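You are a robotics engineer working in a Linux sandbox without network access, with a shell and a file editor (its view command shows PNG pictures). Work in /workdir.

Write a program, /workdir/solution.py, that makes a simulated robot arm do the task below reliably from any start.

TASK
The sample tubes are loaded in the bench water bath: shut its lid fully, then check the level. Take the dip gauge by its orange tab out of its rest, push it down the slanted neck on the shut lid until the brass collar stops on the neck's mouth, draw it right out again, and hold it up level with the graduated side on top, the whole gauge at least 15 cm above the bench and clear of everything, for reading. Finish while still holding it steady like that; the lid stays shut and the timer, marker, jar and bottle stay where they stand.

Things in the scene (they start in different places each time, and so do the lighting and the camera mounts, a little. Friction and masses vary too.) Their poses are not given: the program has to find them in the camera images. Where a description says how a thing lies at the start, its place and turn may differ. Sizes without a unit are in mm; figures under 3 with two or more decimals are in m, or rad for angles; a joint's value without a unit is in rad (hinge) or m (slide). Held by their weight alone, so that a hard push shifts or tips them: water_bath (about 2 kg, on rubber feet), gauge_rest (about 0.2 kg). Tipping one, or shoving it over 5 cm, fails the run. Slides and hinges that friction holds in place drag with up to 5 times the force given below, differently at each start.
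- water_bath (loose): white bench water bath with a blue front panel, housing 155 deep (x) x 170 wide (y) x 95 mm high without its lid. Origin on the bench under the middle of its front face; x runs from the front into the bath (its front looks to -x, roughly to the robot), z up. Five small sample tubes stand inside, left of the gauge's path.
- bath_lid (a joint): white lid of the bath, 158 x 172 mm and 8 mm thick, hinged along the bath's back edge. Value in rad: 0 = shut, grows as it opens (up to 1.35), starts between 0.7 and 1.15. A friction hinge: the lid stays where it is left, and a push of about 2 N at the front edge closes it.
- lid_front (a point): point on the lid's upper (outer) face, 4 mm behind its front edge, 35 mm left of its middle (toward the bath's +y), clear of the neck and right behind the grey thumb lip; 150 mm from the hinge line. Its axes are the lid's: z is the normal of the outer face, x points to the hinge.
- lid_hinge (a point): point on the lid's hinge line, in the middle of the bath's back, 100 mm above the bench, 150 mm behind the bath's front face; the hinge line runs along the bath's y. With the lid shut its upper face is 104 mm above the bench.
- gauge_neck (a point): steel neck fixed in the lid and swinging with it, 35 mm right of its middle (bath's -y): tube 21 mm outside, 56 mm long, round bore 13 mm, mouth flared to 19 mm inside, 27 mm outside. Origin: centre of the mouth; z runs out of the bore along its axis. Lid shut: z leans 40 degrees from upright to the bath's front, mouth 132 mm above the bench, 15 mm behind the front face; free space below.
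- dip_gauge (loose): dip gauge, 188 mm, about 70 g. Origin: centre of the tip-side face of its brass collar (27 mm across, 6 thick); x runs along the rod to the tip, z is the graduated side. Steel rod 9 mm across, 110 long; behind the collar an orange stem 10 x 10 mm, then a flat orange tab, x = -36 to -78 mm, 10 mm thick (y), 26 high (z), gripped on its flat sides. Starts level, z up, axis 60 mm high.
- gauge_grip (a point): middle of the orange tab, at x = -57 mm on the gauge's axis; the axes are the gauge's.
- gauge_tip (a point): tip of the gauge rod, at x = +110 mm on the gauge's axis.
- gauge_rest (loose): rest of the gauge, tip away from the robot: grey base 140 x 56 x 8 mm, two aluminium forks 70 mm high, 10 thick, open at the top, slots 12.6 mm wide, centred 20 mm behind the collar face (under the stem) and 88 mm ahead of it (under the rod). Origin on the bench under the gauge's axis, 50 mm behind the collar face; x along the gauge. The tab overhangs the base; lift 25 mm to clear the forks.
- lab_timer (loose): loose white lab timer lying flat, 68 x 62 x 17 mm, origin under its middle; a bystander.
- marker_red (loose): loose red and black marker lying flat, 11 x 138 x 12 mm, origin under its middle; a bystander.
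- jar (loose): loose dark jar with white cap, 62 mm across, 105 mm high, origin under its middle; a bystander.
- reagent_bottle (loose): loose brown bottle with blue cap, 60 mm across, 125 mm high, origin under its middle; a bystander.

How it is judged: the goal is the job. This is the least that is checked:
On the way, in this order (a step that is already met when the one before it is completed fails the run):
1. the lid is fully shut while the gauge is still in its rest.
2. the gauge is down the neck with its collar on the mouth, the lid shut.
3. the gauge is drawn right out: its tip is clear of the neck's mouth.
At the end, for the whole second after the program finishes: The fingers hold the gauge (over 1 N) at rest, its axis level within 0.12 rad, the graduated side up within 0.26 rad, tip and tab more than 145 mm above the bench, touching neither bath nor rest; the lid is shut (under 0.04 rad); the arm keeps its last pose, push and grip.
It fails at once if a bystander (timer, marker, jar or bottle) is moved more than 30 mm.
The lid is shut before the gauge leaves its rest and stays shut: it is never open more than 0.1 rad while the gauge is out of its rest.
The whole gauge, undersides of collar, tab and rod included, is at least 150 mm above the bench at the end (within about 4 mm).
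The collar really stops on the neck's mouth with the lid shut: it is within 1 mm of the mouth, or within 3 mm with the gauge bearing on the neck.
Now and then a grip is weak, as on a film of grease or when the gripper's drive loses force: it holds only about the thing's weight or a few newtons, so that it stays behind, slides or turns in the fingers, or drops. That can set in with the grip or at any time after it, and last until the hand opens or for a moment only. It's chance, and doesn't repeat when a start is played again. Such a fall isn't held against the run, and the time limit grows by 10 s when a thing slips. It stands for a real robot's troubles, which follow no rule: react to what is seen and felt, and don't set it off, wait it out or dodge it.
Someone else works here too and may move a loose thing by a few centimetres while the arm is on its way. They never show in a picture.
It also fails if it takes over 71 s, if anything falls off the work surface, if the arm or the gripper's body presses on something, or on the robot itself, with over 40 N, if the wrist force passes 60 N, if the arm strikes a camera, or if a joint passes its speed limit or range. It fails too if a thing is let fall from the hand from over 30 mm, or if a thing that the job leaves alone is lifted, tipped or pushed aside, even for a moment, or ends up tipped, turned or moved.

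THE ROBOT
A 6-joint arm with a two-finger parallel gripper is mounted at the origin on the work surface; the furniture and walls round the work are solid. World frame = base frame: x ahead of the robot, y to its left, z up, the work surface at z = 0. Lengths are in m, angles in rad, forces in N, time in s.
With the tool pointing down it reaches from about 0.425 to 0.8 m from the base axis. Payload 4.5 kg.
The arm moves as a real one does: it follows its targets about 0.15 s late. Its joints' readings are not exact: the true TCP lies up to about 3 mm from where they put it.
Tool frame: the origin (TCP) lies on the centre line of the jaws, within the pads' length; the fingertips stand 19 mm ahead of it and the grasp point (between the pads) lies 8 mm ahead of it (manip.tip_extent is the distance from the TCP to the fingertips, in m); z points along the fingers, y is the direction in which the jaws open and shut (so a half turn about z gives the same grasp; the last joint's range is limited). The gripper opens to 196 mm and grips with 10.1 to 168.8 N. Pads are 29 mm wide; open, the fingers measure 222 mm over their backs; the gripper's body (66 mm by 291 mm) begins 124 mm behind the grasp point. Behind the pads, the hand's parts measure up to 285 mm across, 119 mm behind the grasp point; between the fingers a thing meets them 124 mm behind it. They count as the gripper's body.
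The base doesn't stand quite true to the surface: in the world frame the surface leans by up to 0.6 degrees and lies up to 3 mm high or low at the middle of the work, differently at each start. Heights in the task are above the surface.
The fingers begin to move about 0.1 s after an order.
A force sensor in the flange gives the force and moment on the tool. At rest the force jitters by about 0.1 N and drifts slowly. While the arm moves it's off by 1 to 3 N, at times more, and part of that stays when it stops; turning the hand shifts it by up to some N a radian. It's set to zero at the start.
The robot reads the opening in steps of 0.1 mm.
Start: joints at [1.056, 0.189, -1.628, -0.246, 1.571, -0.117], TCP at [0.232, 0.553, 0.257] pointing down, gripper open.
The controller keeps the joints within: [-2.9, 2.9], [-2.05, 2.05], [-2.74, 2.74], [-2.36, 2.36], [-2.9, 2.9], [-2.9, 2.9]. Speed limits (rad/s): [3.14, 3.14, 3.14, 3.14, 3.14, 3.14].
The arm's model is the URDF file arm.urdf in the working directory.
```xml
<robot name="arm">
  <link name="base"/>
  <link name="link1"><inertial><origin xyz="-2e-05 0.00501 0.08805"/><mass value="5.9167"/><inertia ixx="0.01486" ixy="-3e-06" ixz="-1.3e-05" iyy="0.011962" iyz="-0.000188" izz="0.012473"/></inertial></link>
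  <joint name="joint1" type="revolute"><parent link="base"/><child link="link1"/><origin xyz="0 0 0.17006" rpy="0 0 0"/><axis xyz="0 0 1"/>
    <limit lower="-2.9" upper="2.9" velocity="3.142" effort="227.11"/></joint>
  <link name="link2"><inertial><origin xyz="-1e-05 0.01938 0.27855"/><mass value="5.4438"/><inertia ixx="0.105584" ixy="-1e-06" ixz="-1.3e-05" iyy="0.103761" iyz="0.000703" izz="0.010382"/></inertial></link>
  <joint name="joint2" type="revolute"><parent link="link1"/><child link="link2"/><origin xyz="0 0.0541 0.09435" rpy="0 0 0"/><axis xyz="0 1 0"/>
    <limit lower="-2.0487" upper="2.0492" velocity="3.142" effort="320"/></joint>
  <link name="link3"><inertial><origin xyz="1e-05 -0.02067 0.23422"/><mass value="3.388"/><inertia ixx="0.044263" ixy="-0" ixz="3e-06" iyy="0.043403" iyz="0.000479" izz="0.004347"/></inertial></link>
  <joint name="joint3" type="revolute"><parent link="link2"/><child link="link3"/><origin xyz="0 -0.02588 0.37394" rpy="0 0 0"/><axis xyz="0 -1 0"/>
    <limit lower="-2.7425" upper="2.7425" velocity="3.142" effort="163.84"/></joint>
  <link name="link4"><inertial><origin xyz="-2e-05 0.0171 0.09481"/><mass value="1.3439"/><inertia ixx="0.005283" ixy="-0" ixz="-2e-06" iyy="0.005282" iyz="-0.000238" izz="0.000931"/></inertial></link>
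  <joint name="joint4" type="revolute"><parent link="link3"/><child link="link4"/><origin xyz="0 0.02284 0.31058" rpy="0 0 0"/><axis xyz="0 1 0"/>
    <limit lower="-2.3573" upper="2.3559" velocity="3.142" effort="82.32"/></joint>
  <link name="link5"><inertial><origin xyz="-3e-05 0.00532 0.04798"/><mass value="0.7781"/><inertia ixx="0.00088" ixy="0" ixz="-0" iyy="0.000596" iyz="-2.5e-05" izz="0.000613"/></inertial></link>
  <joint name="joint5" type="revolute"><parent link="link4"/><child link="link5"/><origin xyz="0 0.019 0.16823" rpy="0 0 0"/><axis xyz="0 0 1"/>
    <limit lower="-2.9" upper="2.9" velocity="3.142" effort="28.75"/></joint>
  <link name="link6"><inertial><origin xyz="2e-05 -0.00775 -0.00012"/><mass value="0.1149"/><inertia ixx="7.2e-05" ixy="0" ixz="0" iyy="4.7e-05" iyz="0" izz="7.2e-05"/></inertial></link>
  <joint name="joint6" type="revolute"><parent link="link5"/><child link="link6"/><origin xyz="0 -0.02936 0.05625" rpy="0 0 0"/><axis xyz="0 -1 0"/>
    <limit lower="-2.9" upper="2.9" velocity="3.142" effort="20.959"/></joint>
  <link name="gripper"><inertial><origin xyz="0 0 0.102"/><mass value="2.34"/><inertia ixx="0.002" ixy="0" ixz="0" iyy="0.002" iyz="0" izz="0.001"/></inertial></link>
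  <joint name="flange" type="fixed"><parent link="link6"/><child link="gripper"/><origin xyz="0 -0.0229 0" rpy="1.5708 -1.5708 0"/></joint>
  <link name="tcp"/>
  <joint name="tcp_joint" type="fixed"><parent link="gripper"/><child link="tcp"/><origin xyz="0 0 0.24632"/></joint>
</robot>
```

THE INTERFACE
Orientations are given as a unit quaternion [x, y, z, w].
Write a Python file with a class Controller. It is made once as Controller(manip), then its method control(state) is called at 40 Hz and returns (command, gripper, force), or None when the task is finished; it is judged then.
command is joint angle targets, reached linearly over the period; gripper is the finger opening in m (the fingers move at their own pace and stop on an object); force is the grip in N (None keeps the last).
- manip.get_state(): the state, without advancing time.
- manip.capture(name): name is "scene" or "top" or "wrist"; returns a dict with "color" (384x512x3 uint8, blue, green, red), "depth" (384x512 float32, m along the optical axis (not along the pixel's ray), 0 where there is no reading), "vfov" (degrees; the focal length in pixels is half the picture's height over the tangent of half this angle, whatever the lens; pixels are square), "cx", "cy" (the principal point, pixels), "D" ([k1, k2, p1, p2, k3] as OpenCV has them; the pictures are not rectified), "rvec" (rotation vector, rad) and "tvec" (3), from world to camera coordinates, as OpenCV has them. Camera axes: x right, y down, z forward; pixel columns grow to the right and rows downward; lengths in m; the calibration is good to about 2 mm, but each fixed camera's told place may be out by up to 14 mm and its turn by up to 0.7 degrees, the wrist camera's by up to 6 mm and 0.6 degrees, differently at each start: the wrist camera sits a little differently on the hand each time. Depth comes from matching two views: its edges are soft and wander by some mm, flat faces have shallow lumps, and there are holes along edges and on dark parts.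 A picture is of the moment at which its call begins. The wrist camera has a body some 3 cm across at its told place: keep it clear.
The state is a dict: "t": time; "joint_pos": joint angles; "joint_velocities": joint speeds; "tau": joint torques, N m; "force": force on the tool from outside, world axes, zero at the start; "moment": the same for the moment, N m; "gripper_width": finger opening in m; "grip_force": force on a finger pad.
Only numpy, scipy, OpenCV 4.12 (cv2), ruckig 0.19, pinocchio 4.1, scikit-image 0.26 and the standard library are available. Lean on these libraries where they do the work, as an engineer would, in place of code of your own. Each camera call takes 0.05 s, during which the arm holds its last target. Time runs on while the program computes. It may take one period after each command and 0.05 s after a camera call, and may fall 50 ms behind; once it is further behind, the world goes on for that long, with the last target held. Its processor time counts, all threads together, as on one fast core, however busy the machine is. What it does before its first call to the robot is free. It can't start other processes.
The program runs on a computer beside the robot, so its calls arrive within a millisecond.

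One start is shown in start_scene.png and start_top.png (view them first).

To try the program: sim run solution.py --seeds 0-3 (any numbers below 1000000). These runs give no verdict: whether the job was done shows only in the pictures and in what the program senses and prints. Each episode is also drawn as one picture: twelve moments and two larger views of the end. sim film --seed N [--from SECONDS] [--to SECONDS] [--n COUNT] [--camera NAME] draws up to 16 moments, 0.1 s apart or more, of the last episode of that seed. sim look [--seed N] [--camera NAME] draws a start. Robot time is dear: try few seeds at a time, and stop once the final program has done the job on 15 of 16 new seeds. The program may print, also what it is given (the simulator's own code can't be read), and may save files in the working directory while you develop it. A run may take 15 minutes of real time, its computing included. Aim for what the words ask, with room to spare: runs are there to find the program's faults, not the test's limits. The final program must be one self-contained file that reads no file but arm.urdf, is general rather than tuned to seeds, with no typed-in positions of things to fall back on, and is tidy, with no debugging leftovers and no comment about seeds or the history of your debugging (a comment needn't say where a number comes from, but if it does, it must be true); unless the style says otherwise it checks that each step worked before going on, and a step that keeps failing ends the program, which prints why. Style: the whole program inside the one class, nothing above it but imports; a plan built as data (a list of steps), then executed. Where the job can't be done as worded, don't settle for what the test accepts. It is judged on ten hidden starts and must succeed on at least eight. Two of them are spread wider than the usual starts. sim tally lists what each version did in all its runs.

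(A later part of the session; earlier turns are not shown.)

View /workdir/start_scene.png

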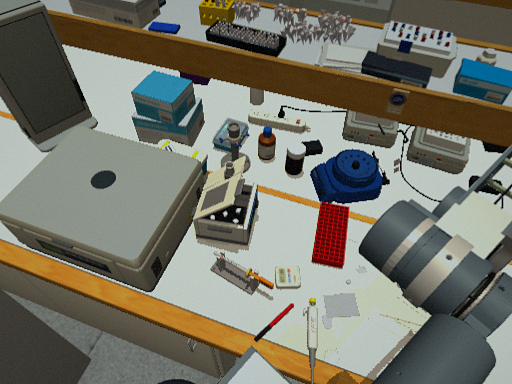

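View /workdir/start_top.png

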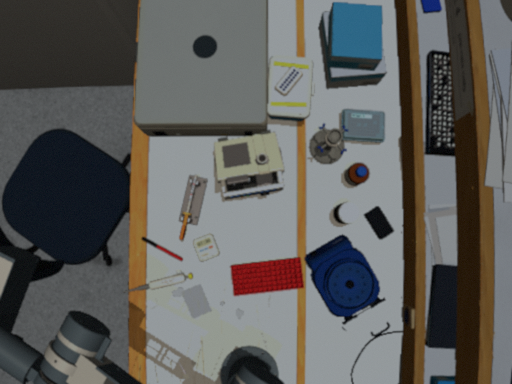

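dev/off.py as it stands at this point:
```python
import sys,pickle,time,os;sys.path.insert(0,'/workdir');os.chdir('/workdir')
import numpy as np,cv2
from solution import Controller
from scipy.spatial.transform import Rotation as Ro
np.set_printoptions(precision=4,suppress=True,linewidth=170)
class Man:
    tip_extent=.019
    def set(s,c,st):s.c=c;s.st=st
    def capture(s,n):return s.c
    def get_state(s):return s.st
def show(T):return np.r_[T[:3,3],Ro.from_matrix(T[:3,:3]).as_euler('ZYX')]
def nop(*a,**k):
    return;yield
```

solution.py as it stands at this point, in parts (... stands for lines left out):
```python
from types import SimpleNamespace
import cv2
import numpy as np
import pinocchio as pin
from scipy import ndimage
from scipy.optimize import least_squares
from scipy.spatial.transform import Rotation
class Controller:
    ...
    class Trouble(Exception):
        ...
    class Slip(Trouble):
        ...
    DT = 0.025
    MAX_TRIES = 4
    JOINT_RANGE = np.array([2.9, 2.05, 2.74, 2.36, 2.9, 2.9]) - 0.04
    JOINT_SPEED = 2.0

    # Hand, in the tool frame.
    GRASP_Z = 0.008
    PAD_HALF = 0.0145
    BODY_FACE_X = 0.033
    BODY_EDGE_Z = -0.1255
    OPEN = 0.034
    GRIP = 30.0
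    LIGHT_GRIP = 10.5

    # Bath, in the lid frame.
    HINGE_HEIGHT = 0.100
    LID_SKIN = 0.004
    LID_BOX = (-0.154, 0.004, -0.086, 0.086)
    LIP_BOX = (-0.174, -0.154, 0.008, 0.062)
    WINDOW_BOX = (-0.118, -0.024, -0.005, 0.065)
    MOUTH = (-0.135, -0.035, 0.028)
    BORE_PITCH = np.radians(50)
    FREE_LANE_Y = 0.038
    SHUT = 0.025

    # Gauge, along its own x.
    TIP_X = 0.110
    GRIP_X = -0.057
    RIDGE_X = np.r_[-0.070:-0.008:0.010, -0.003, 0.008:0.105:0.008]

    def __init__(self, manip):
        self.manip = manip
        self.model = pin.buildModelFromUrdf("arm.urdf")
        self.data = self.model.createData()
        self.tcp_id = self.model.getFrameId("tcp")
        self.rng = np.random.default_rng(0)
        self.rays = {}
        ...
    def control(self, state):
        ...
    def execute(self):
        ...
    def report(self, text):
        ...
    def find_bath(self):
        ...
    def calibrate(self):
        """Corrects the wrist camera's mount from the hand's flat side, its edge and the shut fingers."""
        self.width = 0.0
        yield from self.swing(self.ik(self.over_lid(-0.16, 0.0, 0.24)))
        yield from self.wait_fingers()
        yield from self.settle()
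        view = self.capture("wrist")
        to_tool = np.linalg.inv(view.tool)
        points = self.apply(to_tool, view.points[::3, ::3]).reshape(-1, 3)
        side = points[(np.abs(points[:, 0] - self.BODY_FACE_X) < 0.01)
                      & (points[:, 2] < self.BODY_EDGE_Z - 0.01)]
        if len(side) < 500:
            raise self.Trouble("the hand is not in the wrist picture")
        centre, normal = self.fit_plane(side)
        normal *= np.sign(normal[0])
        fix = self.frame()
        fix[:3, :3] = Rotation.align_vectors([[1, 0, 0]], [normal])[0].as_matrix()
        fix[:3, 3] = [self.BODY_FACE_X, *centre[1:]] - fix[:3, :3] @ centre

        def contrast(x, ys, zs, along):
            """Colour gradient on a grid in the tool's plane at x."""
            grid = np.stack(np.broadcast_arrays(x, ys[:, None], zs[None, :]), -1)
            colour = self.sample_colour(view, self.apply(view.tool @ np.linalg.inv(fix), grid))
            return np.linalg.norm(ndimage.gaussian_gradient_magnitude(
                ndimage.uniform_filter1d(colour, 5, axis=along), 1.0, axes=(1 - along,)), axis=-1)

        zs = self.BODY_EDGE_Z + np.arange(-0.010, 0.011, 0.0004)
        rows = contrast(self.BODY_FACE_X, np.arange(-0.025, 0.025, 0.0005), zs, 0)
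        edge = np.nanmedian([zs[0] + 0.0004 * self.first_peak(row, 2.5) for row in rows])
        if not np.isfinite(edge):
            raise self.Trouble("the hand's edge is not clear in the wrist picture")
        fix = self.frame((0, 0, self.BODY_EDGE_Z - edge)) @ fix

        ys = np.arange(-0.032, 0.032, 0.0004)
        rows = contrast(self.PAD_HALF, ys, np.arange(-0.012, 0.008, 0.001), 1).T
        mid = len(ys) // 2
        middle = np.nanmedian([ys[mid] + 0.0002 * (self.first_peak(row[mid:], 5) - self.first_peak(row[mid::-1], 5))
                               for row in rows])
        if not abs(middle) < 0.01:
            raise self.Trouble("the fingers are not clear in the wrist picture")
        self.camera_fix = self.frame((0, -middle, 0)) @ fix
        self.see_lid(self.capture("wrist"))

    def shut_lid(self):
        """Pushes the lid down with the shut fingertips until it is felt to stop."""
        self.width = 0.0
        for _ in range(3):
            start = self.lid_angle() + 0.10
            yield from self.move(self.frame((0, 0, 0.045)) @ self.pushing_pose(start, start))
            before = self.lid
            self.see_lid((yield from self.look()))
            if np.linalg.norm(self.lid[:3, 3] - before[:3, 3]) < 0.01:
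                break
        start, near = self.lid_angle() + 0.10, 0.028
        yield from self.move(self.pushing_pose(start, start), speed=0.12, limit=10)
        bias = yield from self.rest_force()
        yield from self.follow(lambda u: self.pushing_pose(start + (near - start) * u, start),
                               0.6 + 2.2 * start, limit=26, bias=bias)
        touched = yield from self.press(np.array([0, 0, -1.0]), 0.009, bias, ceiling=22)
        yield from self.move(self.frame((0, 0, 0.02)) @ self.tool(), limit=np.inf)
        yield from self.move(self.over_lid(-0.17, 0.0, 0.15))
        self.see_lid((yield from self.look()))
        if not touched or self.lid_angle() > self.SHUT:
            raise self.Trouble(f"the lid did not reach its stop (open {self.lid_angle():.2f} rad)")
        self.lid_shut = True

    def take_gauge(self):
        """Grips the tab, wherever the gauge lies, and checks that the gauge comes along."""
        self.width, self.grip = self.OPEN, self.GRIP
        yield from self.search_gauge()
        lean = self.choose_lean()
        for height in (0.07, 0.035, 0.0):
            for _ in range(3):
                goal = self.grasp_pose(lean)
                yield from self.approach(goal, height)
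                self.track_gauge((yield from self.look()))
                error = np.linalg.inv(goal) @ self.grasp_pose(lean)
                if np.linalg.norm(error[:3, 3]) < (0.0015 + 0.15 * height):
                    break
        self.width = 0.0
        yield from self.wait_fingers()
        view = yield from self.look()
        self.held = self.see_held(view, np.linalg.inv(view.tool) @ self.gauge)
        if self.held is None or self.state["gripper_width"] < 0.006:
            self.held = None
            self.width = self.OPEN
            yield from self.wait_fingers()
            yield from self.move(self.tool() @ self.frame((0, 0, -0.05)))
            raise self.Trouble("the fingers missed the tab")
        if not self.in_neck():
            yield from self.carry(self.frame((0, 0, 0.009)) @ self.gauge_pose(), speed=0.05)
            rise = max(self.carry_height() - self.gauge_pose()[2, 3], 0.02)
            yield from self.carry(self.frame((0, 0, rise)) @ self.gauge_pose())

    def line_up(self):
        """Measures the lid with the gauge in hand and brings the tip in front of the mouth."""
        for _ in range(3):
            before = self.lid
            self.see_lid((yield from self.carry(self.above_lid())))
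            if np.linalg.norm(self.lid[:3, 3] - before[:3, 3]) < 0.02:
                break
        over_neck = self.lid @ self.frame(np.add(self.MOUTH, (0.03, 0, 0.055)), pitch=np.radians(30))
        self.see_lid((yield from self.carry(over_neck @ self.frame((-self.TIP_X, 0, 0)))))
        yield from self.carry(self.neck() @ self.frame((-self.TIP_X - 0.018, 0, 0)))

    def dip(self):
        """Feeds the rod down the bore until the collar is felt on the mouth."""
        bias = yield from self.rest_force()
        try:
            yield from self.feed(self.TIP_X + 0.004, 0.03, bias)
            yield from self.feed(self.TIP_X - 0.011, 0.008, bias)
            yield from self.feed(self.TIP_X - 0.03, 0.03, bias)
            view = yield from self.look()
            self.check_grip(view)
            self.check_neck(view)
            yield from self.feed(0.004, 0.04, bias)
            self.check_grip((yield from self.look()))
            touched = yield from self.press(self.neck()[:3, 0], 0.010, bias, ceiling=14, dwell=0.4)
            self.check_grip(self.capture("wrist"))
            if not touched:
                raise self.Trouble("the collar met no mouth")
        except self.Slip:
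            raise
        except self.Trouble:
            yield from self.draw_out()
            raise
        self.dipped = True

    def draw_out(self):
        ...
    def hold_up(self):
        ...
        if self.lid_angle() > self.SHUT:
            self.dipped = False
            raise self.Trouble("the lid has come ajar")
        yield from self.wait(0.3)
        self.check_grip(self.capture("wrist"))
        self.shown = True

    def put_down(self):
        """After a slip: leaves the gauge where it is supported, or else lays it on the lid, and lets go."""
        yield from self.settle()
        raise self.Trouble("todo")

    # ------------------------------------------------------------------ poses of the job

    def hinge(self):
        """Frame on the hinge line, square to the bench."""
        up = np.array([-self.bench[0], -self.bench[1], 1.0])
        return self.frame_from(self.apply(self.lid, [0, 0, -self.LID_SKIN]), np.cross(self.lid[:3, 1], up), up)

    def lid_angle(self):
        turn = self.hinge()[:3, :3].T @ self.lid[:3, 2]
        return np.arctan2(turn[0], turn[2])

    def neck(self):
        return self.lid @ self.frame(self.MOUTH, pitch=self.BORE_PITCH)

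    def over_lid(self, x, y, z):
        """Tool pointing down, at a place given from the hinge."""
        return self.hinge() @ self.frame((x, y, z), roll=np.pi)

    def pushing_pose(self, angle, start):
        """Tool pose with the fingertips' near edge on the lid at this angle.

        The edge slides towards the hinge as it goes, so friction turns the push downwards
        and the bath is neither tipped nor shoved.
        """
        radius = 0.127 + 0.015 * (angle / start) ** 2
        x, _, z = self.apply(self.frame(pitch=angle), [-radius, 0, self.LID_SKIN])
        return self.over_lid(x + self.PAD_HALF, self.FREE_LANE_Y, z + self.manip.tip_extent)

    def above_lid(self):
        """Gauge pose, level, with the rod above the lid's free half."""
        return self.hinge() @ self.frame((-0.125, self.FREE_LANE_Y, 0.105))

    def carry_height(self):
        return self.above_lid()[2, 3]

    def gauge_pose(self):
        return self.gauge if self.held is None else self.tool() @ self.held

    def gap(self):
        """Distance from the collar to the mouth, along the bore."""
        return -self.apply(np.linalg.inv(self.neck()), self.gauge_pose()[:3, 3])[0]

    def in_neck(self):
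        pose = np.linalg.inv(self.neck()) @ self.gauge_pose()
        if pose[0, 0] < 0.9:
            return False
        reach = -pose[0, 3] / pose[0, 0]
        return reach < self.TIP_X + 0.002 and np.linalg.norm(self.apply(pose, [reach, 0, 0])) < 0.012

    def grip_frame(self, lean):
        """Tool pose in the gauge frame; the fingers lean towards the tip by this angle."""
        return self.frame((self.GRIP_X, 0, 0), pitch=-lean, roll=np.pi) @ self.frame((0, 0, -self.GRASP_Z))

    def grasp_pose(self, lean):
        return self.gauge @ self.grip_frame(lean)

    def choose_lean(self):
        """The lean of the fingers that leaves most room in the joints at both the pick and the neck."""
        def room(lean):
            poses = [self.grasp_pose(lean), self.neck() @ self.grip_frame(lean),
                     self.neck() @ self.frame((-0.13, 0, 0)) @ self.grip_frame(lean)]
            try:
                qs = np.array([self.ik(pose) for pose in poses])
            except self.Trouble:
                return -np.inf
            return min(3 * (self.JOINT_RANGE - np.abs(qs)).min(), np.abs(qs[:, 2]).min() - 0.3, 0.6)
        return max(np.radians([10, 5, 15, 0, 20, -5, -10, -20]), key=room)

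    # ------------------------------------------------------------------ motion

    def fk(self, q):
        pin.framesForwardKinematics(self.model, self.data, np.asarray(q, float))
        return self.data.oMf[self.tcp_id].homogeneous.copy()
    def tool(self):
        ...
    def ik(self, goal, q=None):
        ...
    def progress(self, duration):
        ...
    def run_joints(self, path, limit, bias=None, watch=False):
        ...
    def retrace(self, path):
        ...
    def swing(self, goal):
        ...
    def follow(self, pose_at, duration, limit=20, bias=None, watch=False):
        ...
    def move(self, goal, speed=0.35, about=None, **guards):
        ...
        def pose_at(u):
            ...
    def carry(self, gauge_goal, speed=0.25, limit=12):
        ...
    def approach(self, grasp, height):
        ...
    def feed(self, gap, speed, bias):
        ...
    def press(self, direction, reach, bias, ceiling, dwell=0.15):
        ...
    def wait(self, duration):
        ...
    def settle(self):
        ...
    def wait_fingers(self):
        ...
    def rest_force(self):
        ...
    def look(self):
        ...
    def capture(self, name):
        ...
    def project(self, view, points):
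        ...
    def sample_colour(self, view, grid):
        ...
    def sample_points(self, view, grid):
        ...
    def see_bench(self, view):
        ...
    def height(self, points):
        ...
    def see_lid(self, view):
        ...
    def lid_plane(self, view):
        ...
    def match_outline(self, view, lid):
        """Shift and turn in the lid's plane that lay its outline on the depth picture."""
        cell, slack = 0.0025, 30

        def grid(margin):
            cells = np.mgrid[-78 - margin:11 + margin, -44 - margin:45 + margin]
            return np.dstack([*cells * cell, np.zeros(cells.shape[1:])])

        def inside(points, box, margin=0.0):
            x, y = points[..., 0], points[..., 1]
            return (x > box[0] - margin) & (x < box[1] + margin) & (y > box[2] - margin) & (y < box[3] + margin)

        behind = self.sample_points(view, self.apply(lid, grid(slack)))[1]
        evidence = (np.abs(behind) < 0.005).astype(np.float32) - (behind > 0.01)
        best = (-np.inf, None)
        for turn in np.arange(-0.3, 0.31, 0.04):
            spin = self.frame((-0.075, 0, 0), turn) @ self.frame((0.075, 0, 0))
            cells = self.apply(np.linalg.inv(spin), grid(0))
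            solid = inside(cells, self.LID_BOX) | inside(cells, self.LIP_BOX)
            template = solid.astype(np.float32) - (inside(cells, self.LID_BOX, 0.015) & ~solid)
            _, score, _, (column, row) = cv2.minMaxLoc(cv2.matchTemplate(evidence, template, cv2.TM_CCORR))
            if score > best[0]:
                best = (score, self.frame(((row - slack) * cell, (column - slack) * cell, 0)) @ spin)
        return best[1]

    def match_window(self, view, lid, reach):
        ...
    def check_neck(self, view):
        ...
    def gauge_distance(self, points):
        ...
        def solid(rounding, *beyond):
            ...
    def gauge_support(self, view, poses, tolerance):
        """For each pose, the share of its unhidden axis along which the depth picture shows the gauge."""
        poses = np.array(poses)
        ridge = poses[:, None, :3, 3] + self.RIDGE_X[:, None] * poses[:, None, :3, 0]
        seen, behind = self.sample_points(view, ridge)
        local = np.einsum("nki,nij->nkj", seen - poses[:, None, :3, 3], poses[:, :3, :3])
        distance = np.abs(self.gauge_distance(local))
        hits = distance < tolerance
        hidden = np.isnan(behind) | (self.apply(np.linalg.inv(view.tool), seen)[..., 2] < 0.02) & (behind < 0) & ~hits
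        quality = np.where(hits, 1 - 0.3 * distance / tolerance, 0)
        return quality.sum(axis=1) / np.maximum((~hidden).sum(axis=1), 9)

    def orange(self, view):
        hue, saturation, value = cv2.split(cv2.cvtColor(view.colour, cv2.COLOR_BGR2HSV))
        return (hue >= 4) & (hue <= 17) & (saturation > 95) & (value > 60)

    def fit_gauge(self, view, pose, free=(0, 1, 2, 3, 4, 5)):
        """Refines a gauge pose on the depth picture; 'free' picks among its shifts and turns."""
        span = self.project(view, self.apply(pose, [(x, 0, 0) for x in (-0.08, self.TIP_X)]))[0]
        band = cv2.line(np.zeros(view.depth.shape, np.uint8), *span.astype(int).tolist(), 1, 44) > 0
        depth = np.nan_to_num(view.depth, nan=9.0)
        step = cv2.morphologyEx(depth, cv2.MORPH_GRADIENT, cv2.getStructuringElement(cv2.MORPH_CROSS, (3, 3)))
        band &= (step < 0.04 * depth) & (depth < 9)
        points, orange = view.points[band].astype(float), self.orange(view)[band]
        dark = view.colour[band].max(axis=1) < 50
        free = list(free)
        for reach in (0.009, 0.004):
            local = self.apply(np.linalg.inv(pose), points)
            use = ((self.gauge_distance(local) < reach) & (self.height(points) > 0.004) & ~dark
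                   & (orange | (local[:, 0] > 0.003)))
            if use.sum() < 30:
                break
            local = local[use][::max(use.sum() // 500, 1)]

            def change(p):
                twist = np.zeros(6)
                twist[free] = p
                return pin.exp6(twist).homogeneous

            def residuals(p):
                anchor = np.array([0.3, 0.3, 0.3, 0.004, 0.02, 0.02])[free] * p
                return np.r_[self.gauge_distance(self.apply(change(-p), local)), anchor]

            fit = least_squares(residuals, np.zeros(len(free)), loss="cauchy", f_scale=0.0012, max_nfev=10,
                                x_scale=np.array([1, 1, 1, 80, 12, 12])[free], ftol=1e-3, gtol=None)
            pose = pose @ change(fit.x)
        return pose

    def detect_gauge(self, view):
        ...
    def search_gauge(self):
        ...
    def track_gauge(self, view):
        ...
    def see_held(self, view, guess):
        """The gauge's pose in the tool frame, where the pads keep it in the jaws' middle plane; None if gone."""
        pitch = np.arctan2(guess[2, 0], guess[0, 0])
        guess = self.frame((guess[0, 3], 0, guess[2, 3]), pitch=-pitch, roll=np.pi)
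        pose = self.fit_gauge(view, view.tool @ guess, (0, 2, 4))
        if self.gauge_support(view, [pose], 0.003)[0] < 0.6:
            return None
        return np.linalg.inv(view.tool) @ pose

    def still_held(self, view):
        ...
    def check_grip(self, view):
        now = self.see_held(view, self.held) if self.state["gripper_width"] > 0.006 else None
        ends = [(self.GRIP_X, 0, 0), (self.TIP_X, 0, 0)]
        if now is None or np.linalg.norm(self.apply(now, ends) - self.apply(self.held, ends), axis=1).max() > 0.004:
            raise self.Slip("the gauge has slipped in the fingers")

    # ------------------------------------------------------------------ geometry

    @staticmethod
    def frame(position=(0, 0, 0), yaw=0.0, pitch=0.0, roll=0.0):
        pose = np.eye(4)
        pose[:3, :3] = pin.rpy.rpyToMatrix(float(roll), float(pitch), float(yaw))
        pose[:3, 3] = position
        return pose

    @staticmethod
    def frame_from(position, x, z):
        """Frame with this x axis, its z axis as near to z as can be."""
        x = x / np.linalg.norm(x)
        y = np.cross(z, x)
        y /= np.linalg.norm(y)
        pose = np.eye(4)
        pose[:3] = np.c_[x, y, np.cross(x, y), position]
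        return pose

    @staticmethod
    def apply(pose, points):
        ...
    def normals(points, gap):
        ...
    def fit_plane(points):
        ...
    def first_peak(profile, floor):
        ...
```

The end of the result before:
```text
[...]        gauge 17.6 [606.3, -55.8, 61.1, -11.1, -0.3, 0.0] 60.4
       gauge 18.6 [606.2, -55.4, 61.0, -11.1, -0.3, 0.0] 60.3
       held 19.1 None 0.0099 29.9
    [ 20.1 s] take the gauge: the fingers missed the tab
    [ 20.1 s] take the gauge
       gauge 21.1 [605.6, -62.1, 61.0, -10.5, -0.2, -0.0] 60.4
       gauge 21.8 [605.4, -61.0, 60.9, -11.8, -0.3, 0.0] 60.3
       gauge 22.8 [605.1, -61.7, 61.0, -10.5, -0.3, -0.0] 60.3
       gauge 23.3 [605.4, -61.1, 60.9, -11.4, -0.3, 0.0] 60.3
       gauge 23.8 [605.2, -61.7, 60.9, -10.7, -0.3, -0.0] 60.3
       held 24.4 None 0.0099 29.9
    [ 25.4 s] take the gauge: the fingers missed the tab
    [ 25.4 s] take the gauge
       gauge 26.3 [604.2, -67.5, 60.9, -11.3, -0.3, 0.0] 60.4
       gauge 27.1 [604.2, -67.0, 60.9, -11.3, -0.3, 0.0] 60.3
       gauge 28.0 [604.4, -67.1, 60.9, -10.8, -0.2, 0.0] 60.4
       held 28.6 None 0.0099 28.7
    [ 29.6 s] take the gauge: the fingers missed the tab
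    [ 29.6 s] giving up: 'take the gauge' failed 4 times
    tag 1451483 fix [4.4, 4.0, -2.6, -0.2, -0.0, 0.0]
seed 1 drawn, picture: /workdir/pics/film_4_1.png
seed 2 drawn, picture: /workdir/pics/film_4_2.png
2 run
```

```bash
cd /workdir; cat > dev/v.py <<'E'
from off import *
caps,log,ev=pickle.load(open(f'data/r{sys.argv[1]}.pkl','rb'))
ts=[float(x) for x in sys.argv[2:]];o=[]
for t in ts:
    n,c,st,e=min([c for c in caps if c[0]=='wrist'],key=lambda c:abs(c[2]['t']-t));im=cv2.resize(c['color'][:256],None,fx=2,fy=2,interpolation=cv2.INTER_CUBIC);cv2.putText(im,'%.2f'%st['t'],(5,500),0,1,(0,255,0),2);o.append(im)
if len(o)%2:o.append(o[0]*0)
cv2.imwrite('m.png',np.vstack([np.hstack(o[i:i+2]) for i in range(0,len(o),2)]))
E
python3 dev/v.py 8895480 15.7 21.5 22.8 26.4; mv m.png m2.png;python3 dev/v.py 1451483 1.9 9.9 14.3 14.9
```

View /workdir/m.png

View /workdir/m2.png

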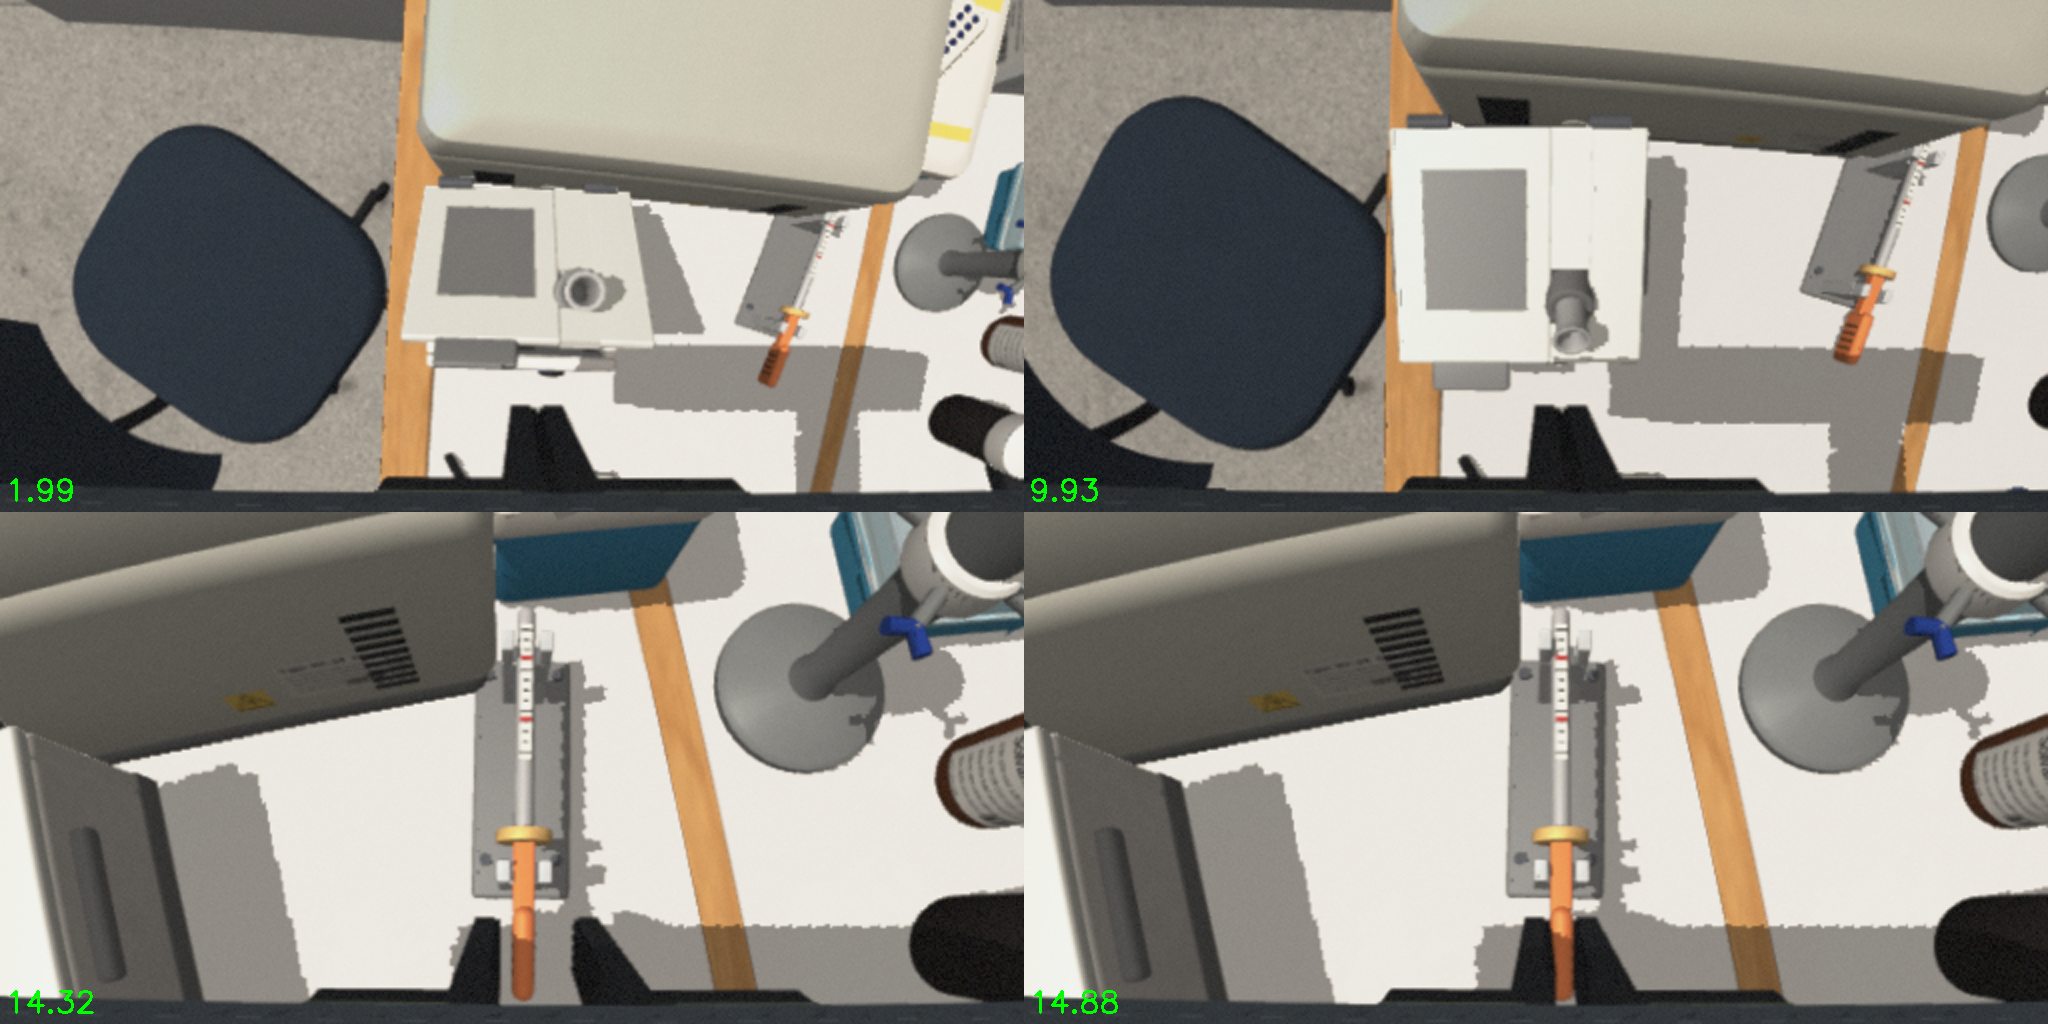

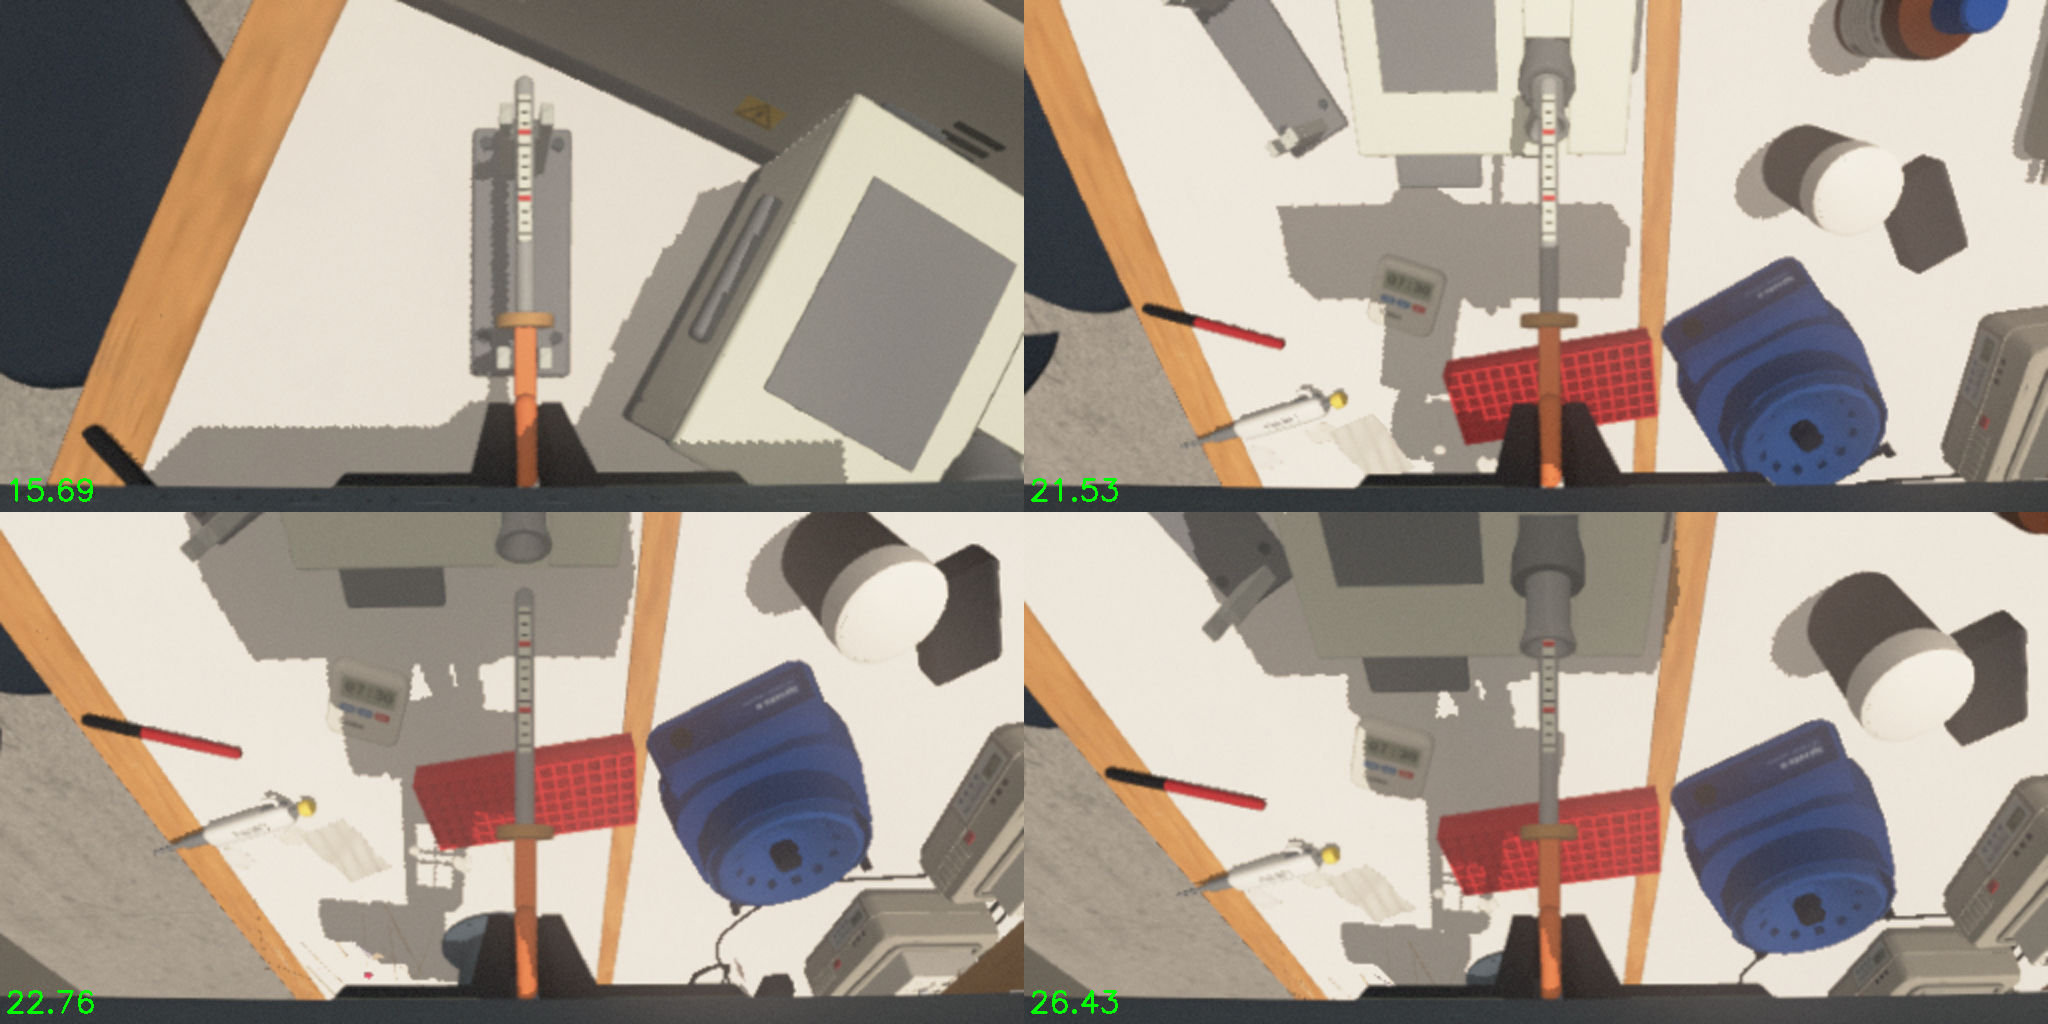

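```bash
cd /workdir; python3 - <<'E'
s=open('solution.py').read()
def rep(a,b):
    global s
    assert s.count(a)==1,a
    s=s.replace(a,b)
def between(a,b,new):
    global s
    i=s.index(a);j=s.index(b,i);s=s[:i]+new+s[j:]
rep("BODY_EDGE_Z = -0.1255","BODY_EDGE_Z = -0.124")
between("        ys = np.arange(-0.032","        self.camera_fix = self.frame((0, -middle",'''        points = self.apply(fix, points)
        tips = points[(np.abs(points[:, 1]) < 0.035) & (np.abs(points[:, 2] + 0.005) < 0.015), 1]
        if len(tips) < 10:
            raise self.Trouble("the fingers are not in the wrist picture")
        outward = np.arange(0.009, 0.024, 0.0002)
        middle, zs = np.median(tips), np.arange(-0.012, 0.008, 0.001)
        left, right = (outward[contrast(self.PAD_HALF, middle + side * outward, zs, 1).argmax(axis=0)]
                       for side in (1, -1))
        middle += np.median(left - right) / 2
''')
between("    def take_gauge","    def dip(",'''    def take_gauge(self):
        """Grips the tab, wherever the gauge lies, and checks that the gauge comes along."""
        self.grip = self.GRIP
        if self.tab_between_fingers():
            heights = (0.0,)
        else:
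            heights = (0.06, 0.03, 0.0)
            self.width = self.OPEN
            yield from self.search_gauge()
        lean = self.choose_lean()
        for height in heights:
            for _ in range(3):
                goal = self.grasp_pose(lean)
                yield from self.approach(goal, height)
                self.track_gauge((yield from self.look()))
                if np.linalg.norm((self.grasp_pose(lean) - goal)[:3, 3]) < 0.0015 + 0.15 * height:
                    break
        self.width = 0.0
        yield from self.wait_fingers()
        view = yield from self.look()
        self.held = self.see_held(view, np.linalg.inv(view.tool) @ self.gauge)
        if self.held is None:
            yield from self.back_away()
            raise self.Trouble("the fingers missed the tab")
        if not self.in_neck():
            yield from self.carry(self.frame((0, 0, 0.009)) @ self.gauge_pose(), speed=0.05)
            rise = max(self.carry_height() - self.gauge_pose()[2, 3], 0.02)
            yield from self.carry(self.frame((0, 0, rise)) @ self.gauge_pose())

    def line_up(self):
        """Measures the lid with the gauge in hand and brings the tip in front of the mouth."""
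        self.see_lid((yield from self.carry(self.above_lid())))
        whole = self.lid
        over_neck = self.lid @ self.frame(np.add(self.MOUTH, (0.03, 0, 0.055)), pitch=np.radians(30))
        self.see_lid((yield from self.carry(over_neck @ self.frame((-self.TIP_X, 0, 0)))))
        # This nearer view shares the arm's errors with the dip, but shows too little of the lid for its turn.
        corner = (self.WINDOW_BOX[0], 0.02, 0)
        shift = self.apply(self.lid, corner) - self.apply(whole, corner)
        if np.linalg.norm(shift) > 0.007:
            raise self.Trouble("the bath has moved")
        self.lid = self.frame(shift) @ whole
        yield from self.carry(self.neck() @ self.frame((-self.TIP_X - 0.016, 0, 0)))

''')
between("        bias = yield from self.rest_force()\n        try:","            touched = yield from self.press(self.neck()",'''        bias = yield from self.rest_force()
        try:
            for gap, speed, check in ((self.TIP_X + 0.004, 0.03, False), (self.TIP_X - 0.011, 0.008, False),
                                      (self.TIP_X - 0.03, 0.03, True), (0.004, 0.04, True)):
                if self.gap() > gap:
                    yield from self.feed(gap, speed, bias)
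                    if check:
                        view = yield from self.look()
                        self.check_grip(view)
                        self.check_neck(view)
''')
between("    def put_down","    # ------------------------------------------------------------------ poses of",'''    def put_down(self):
        """After a slip: sets the gauge down in the neck, back where it lay or on the lid, and lets go."""
        self.shown = False
        source = self.gauge
        if (yield from self.refind_held()):
            tip, fingers = self.apply(np.linalg.inv(source) @ self.gauge_pose(), [(self.TIP_X, 0, 0), self.pivot()])
            if self.in_neck():
                yield from self.feed(min(self.gap(), 0.006), 0.04, (yield from self.rest_force()))
            elif tip[0] > 0.094 and np.abs(tip[1:]).max() < 0.015 and abs(fingers[1]) < 0.004 and source[2, 0] > -0.3:
                self.grip = self.LIGHT_GRIP
                down = source[:3, :3] @ (self.pivot() - fingers)
                yield from self.move(self.frame(down + (0, 0, 0.0005)) @ self.tool(), speed=0.08, limit=10)
            else:
                yield from self.lay_on_lid()
        if self.held is not None and (yield from self.refind_held()):
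            self.gauge, self.held = self.gauge_pose(), None
            self.width = self.state["gripper_width"] + 0.012
            yield from self.wait_fingers()
            self.track_gauge((yield from self.look()))
        else:
            yield from self.back_away()

    def lay_on_lid(self):
        """Stands the drooping gauge's tip on the lid and swings the tab down about it."""
        tip_frame = self.frame((self.TIP_X - self.ROD_RADIUS, 0, 0))
        surface = self.hinge() @ self.frame((0, 0, self.LID_SKIN))
        tip = (np.linalg.inv(surface) @ self.gauge_pose() @ tip_frame)[:3, 3]
        square = abs(self.tool()[:3, 1] @ surface[:3, 1]) > 0.99
        if not (square and -0.11 < tip[0] < 0 and abs(tip[1] - self.FREE_LANE_Y) < 0.02 and tip[2] > 0):
            rise = max(self.hinge()[2, 3] + 0.225 - self.tool()[2, 3], 0)
            yield from self.move(self.frame((0, 0, rise)) @ self.tool(), speed=0.15)
            droop = np.arctan2(self.held[2, 0], self.held[0, 0])
            yield from self.move(self.hinge() @ self.frame((-0.14, self.FREE_LANE_Y, 0.225), roll=np.pi,
                                                           pitch=-min(0.15, droop - 0.2)), speed=0.2)
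            if not (yield from self.refind_held()):
                return
            tip = (np.linalg.inv(surface) @ self.gauge_pose() @ tip_frame)[:3, 3]
        stand = np.array([-0.025, self.FREE_LANE_Y, self.ROD_RADIUS + 0.002])
        if tip[2] > stand[2] + 0.004:
            yield from self.move(self.frame(surface[:3, :3] @ (stand - tip)) @ self.tool(), speed=0.15, limit=8)
            if not (yield from self.refind_held()):
                return
        self.grip = self.LIGHT_GRIP
        pose, start = np.linalg.inv(surface) @ self.gauge_pose(), self.tool()
        tip, fingers = self.apply(pose, [tip_frame[:3, 3], self.pivot()])
        length = np.linalg.norm(fingers - tip)
        first = np.arctan2(fingers[2] - tip[2], tip[0] - fingers[0])
        last = first + np.arcsin(pose[2, 0]) + self.LYING_PITCH if first < 1 else self.LYING_PITCH

        def pose_at(u):
            slope = first + u * (last - first)
            foot = tip + u * np.array([min(-0.035 - tip[0], -0.008), 0, self.ROD_RADIUS + 0.001 - tip[2]])
            place = foot + length * np.array([-np.cos(slope), 0, np.sin(slope)])
            return self.frame(surface[:3, :3] @ (place - fingers)) @ start

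        yield from self.follow(pose_at, 1.0 + 1.2 * abs(first - last), limit=15)

    def refind_held(self):
        """Looks for the gauge at any droop between the fingers; False if it has left them."""
        view = yield from self.look()
        guesses = [self.frame((0, 0, self.GRASP_Z), pitch=-droop, roll=np.pi) @ self.frame((along, 0, across))
                   for droop in np.arange(-0.4, 2.0, 0.04) for along in np.arange(0.039, 0.09, 0.008)
                   for across in np.arange(-0.015, 0.016, 0.005)]
        support = self.gauge_support(view, view.tool @ np.array(guesses), 0.005)
        self.gauge, self.held = self.gauge_pose(), self.see_held(view, guesses[support.argmax()])
        return self.held is not None

    def back_away(self):
        self.width = self.OPEN
        yield from self.wait_fingers()
        yield from self.move(self.frame((0, 0, 0.03)) @ self.tool() @ self.frame((0, 0, -0.03)), speed=0.2)

''')
rep('''    def gap(self):''','''    def pivot(self):
        """The point between the pads, in the gauge frame."""
        return self.apply(np.linalg.inv(self.held), [0, 0, self.GRASP_Z])

    def tab_between_fingers(self):
        if self.gauge is None or self.width == 0:
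            return False
        x, y, z = self.apply(np.linalg.inv(self.tool()) @ self.gauge, [self.GRIP_X, 0, 0])
        return abs(y) < self.width / 2 and np.hypot(x, z - self.GRASP_Z) < 0.04

    def gap(self):''')
rep('''    GRIP_X = -0.057
''','''    GRIP_X = -0.057
    ROD_RADIUS = 0.0045
    LYING_PITCH = 0.085         # resting on collar and tip
''')
rep('''        dark = view.colour[band].max(axis=1) < 50
''','''        other = (view.colour[band].max(axis=1) < 50) | (self.height(points) < 0.004) | self.on_bath(points)
''')
rep('''            use = ((self.gauge_distance(local) < reach) & (self.height(points) > 0.004) & ~dark
                   & (orange | (local[:, 0] > 0.003)))
''','''            use = (self.gauge_distance(local) < reach) & (orange | ~other & (local[:, 0] > 0.003))
''')
rep('''        hidden = np.isnan(behind) | (self.apply(np.linalg.inv(view.tool), seen)[..., 2] < 0.02) & (behind < 0) & ~hits
''','''        on_hand = self.apply(np.linalg.inv(view.tool), seen)
        on_hand = (on_hand[..., 2] < 0.022) & (on_hand[..., 0] < 0.04) & ~hits
        hidden = np.isnan(behind) | (behind < 0) & (on_hand | self.on_bath(seen) & self.on_bath(ridge))
        hits &= ~hidden
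''')
rep('''    def orange(self, view):''','''    def on_bath(self, points):
        """Which points belong to the neck, or lie in or under the shut lid."""
        neck, lid = self.apply(np.linalg.inv(self.neck()), points), self.apply(np.linalg.inv(self.lid), points)
        return ((neck[..., 0] > -0.001) & (np.hypot(neck[..., 1], neck[..., 2]) < 0.017)
                | self.inside(lid, self.LID_BOX) & (lid[..., 2] < 0.003))

    def orange(self, view):''')
between('''        def inside(points, box''','''        behind = self.sample_points(view, self.apply(lid, grid''','')
rep("solid = inside(cells, self.LID_BOX) | inside(cells, self.LIP_BOX)","solid = self.inside(cells, self.LID_BOX) | self.inside(cells, self.LIP_BOX)")
rep("- (inside(cells,","- (self.inside(cells,")
rep('''    @staticmethod
    def normals''','''    @staticmethod
    def inside(points, box, margin=0.0):
        x, y = points[..., 0], points[..., 1]
        return (x > box[0] - margin) & (x < box[1] + margin) & (y > box[2] - margin) & (y < box[3] + margin)

    @staticmethod
    def normals''')
rep('''        pitch = np.arctan2(guess[2, 0], guess[0, 0])
''','''        if self.state["gripper_width"] < 0.006:
            return None
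        pitch = np.arctan2(guess[2, 0], guess[0, 0])
''')
rep('''self.see_held(view, self.held) if self.state["gripper_width"] > 0.006 else None''','self.see_held(view, self.held)')
rep("np.maximum((~hidden).sum(axis=1), 9)","np.maximum((~hidden).sum(axis=1), 6)")
open('solution.py','w').write(s)
E
cat > dev/k.py <<'E'
from off import *
for tag in sys.argv[1:]:
  caps,log,ev=pickle.load(open(f'data/r{tag}.pkl','rb'));m=Man();c=Controller(m);c.swing=nop
  def use(x):
    m.set(x[1],x[2]);c.state=x[2];c.q=x[2]['joint_pos'];e=x[3];c.lid=e['lid'];c.held=e['held'];c.bench=e['bench']
  use(caps[1]);list(c.calibrate());print(tag,show(c.camera_fix))
  for x in caps:
    if x[3]['held'] is not None:
        use(x);c.camera_fix=x[3]['fix'];v=c.capture('wrist');t=time.time();h=c.see_held(v,c.held);print(round(x[2]['t'],2),c.gauge_support(v,[v.tool@c.held],.005),None if h is None else (show(h),c.apply(h,[.11,0,0])),round(time.time()-t,3))
E
python3 dev/k.py 8895480 1451483
```

```text
8895480 [0.0021 0.001  0.0011 0.0042 0.0011 0.    ]
15.97 [0.9637] (array([ 0.0556, -0.    ,  0.0182,  0.    , -0.1735,  3.1416]), array([ 0.1639, -0.    ,  0.0372])) 0.032
16.37 [0.9735] (array([ 0.0554, -0.    ,  0.0181,  0.    , -0.1732,  3.1416]), array([ 0.1638, -0.    ,  0.0371])) 0.03
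16.64 [0.9699] (array([ 0.0556, -0.    ,  0.0182,  0.    , -0.1721,  3.1416]), array([ 0.1639, -0.    ,  0.037 ])) 0.027
16.94 [0.9682] (array([ 0.0557, -0.    ,  0.0182,  0.    , -0.1726,  3.1416]), array([ 0.164 , -0.    ,  0.0371])) 0.03
17.24 [0.9666] (array([ 0.0557,  0.    ,  0.0182,  0.    , -0.1727,  3.1416]), array([0.1641, 0.    , 0.0371])) 0.025
17.54 [0.9728] (array([ 0.0553,  0.    ,  0.0181,  0.    , -0.1736,  3.1416]), array([ 0.1637, -0.    ,  0.0371])) 0.024
17.87 [0.9622] (array([ 0.0554, -0.    ,  0.0181,  0.    , -0.1725,  3.1416]), array([ 0.1638, -0.    ,  0.037 ])) 0.027
18.14 [0.9671] (array([ 0.0564,  0.    ,  0.0183,  0.    , -0.1744,  3.1416]), array([0.1647, 0.    , 0.0374])) 0.03
18.44 [0.957] (array([ 0.0556, -0.    ,  0.0182,  0.    , -0.1731,  3.1416]), array([ 0.164 , -0.    ,  0.0371])) 0.026
18.74 [0.9615] (array([ 0.0553,  0.    ,  0.0181,  0.    , -0.1732,  3.1416]), array([0.1636, 0.    , 0.0371])) 0.021
19.04 [0.9702] (array([ 0.0557, -0.    ,  0.0182,  0.    , -0.173 ,  3.1416]), array([ 0.1641, -0.    ,  0.0371])) 0.025
19.34 [0.9571] (array([ 0.0556, -0.    ,  0.018 ,  0.    , -0.1724,  3.1416]), array([ 0.1639, -0.    ,  0.0369])) 0.024
19.64 [0.9686] (array([ 0.0556,  0.    ,  0.0181,  0.    , -0.1732,  3.1416]), array([0.164 , 0.    , 0.0371])) 0.025
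20.08 [0.9719] (array([ 0.0553, -0.    ,  0.0181,  0.    , -0.1723,  3.1416]), array([ 0.1637, -0.    ,  0.037 ])) 0.029
20.38 [0.9699] (array([ 0.0555,  0.    ,  0.0182,  0.    , -0.1721,  3.1416]), array([ 0.1638, -0.    ,  0.037 ])) 0.026
20.68 [0.9661] (array([ 0.0555, -0.    ,  0.0181,  0.    , -0.1723,  3.1416]), array([ 0.1639, -0.    ,  0.037 ])) 0.023
20.98 [0.9719] (array([ 0.0565,  0.    ,  0.0182,  0.    , -0.1729,  3.1416]), array([0.1648, 0.    , 0.0371])) 0.027
21.53 [0.9653] (array([ 0.0559, -0.    ,  0.0182,  0.    , -0.1726,  3.1416]), array([ 0.1642, -0.    ,  0.0371])) 0.02
21.81 [0.9549] (array([ 0.0559,  0.    ,  0.0181,  0.    , -0.1727,  3.1416]), array([ 0.1643, -0.    ,  0.037 ])) 0.027
22.11 [0.9694] (array([ 0.0553,  0.    ,  0.0181,  0.    , -0.1723,  3.1416]), array([0.1636, 0.    , 0.037 ])) 0.026
22.41 [0.9568] (array([ 0.0559, -0.    ,  0.0182,  0.    , -0.1733,  3.1416]), array([ 0.1643, -0.    ,  0.0372])) 0.024
22.76 [0.9622] (array([ 0.0554,  0.    ,  0.0181,  0.    , -0.173 ,  3.1416]), array([0.1637, 0.    , 0.037 ])) 0.027
26.43 [0.9639] (array([ 0.0557,  0.    ,  0.0181,  0.    , -0.1718,  3.1416]), array([0.164 , 0.    , 0.0369])) 0.021
1451483 [ 0.0043 -0.0013 -0.0011 -0.0036 -0.001   0.    ]
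```

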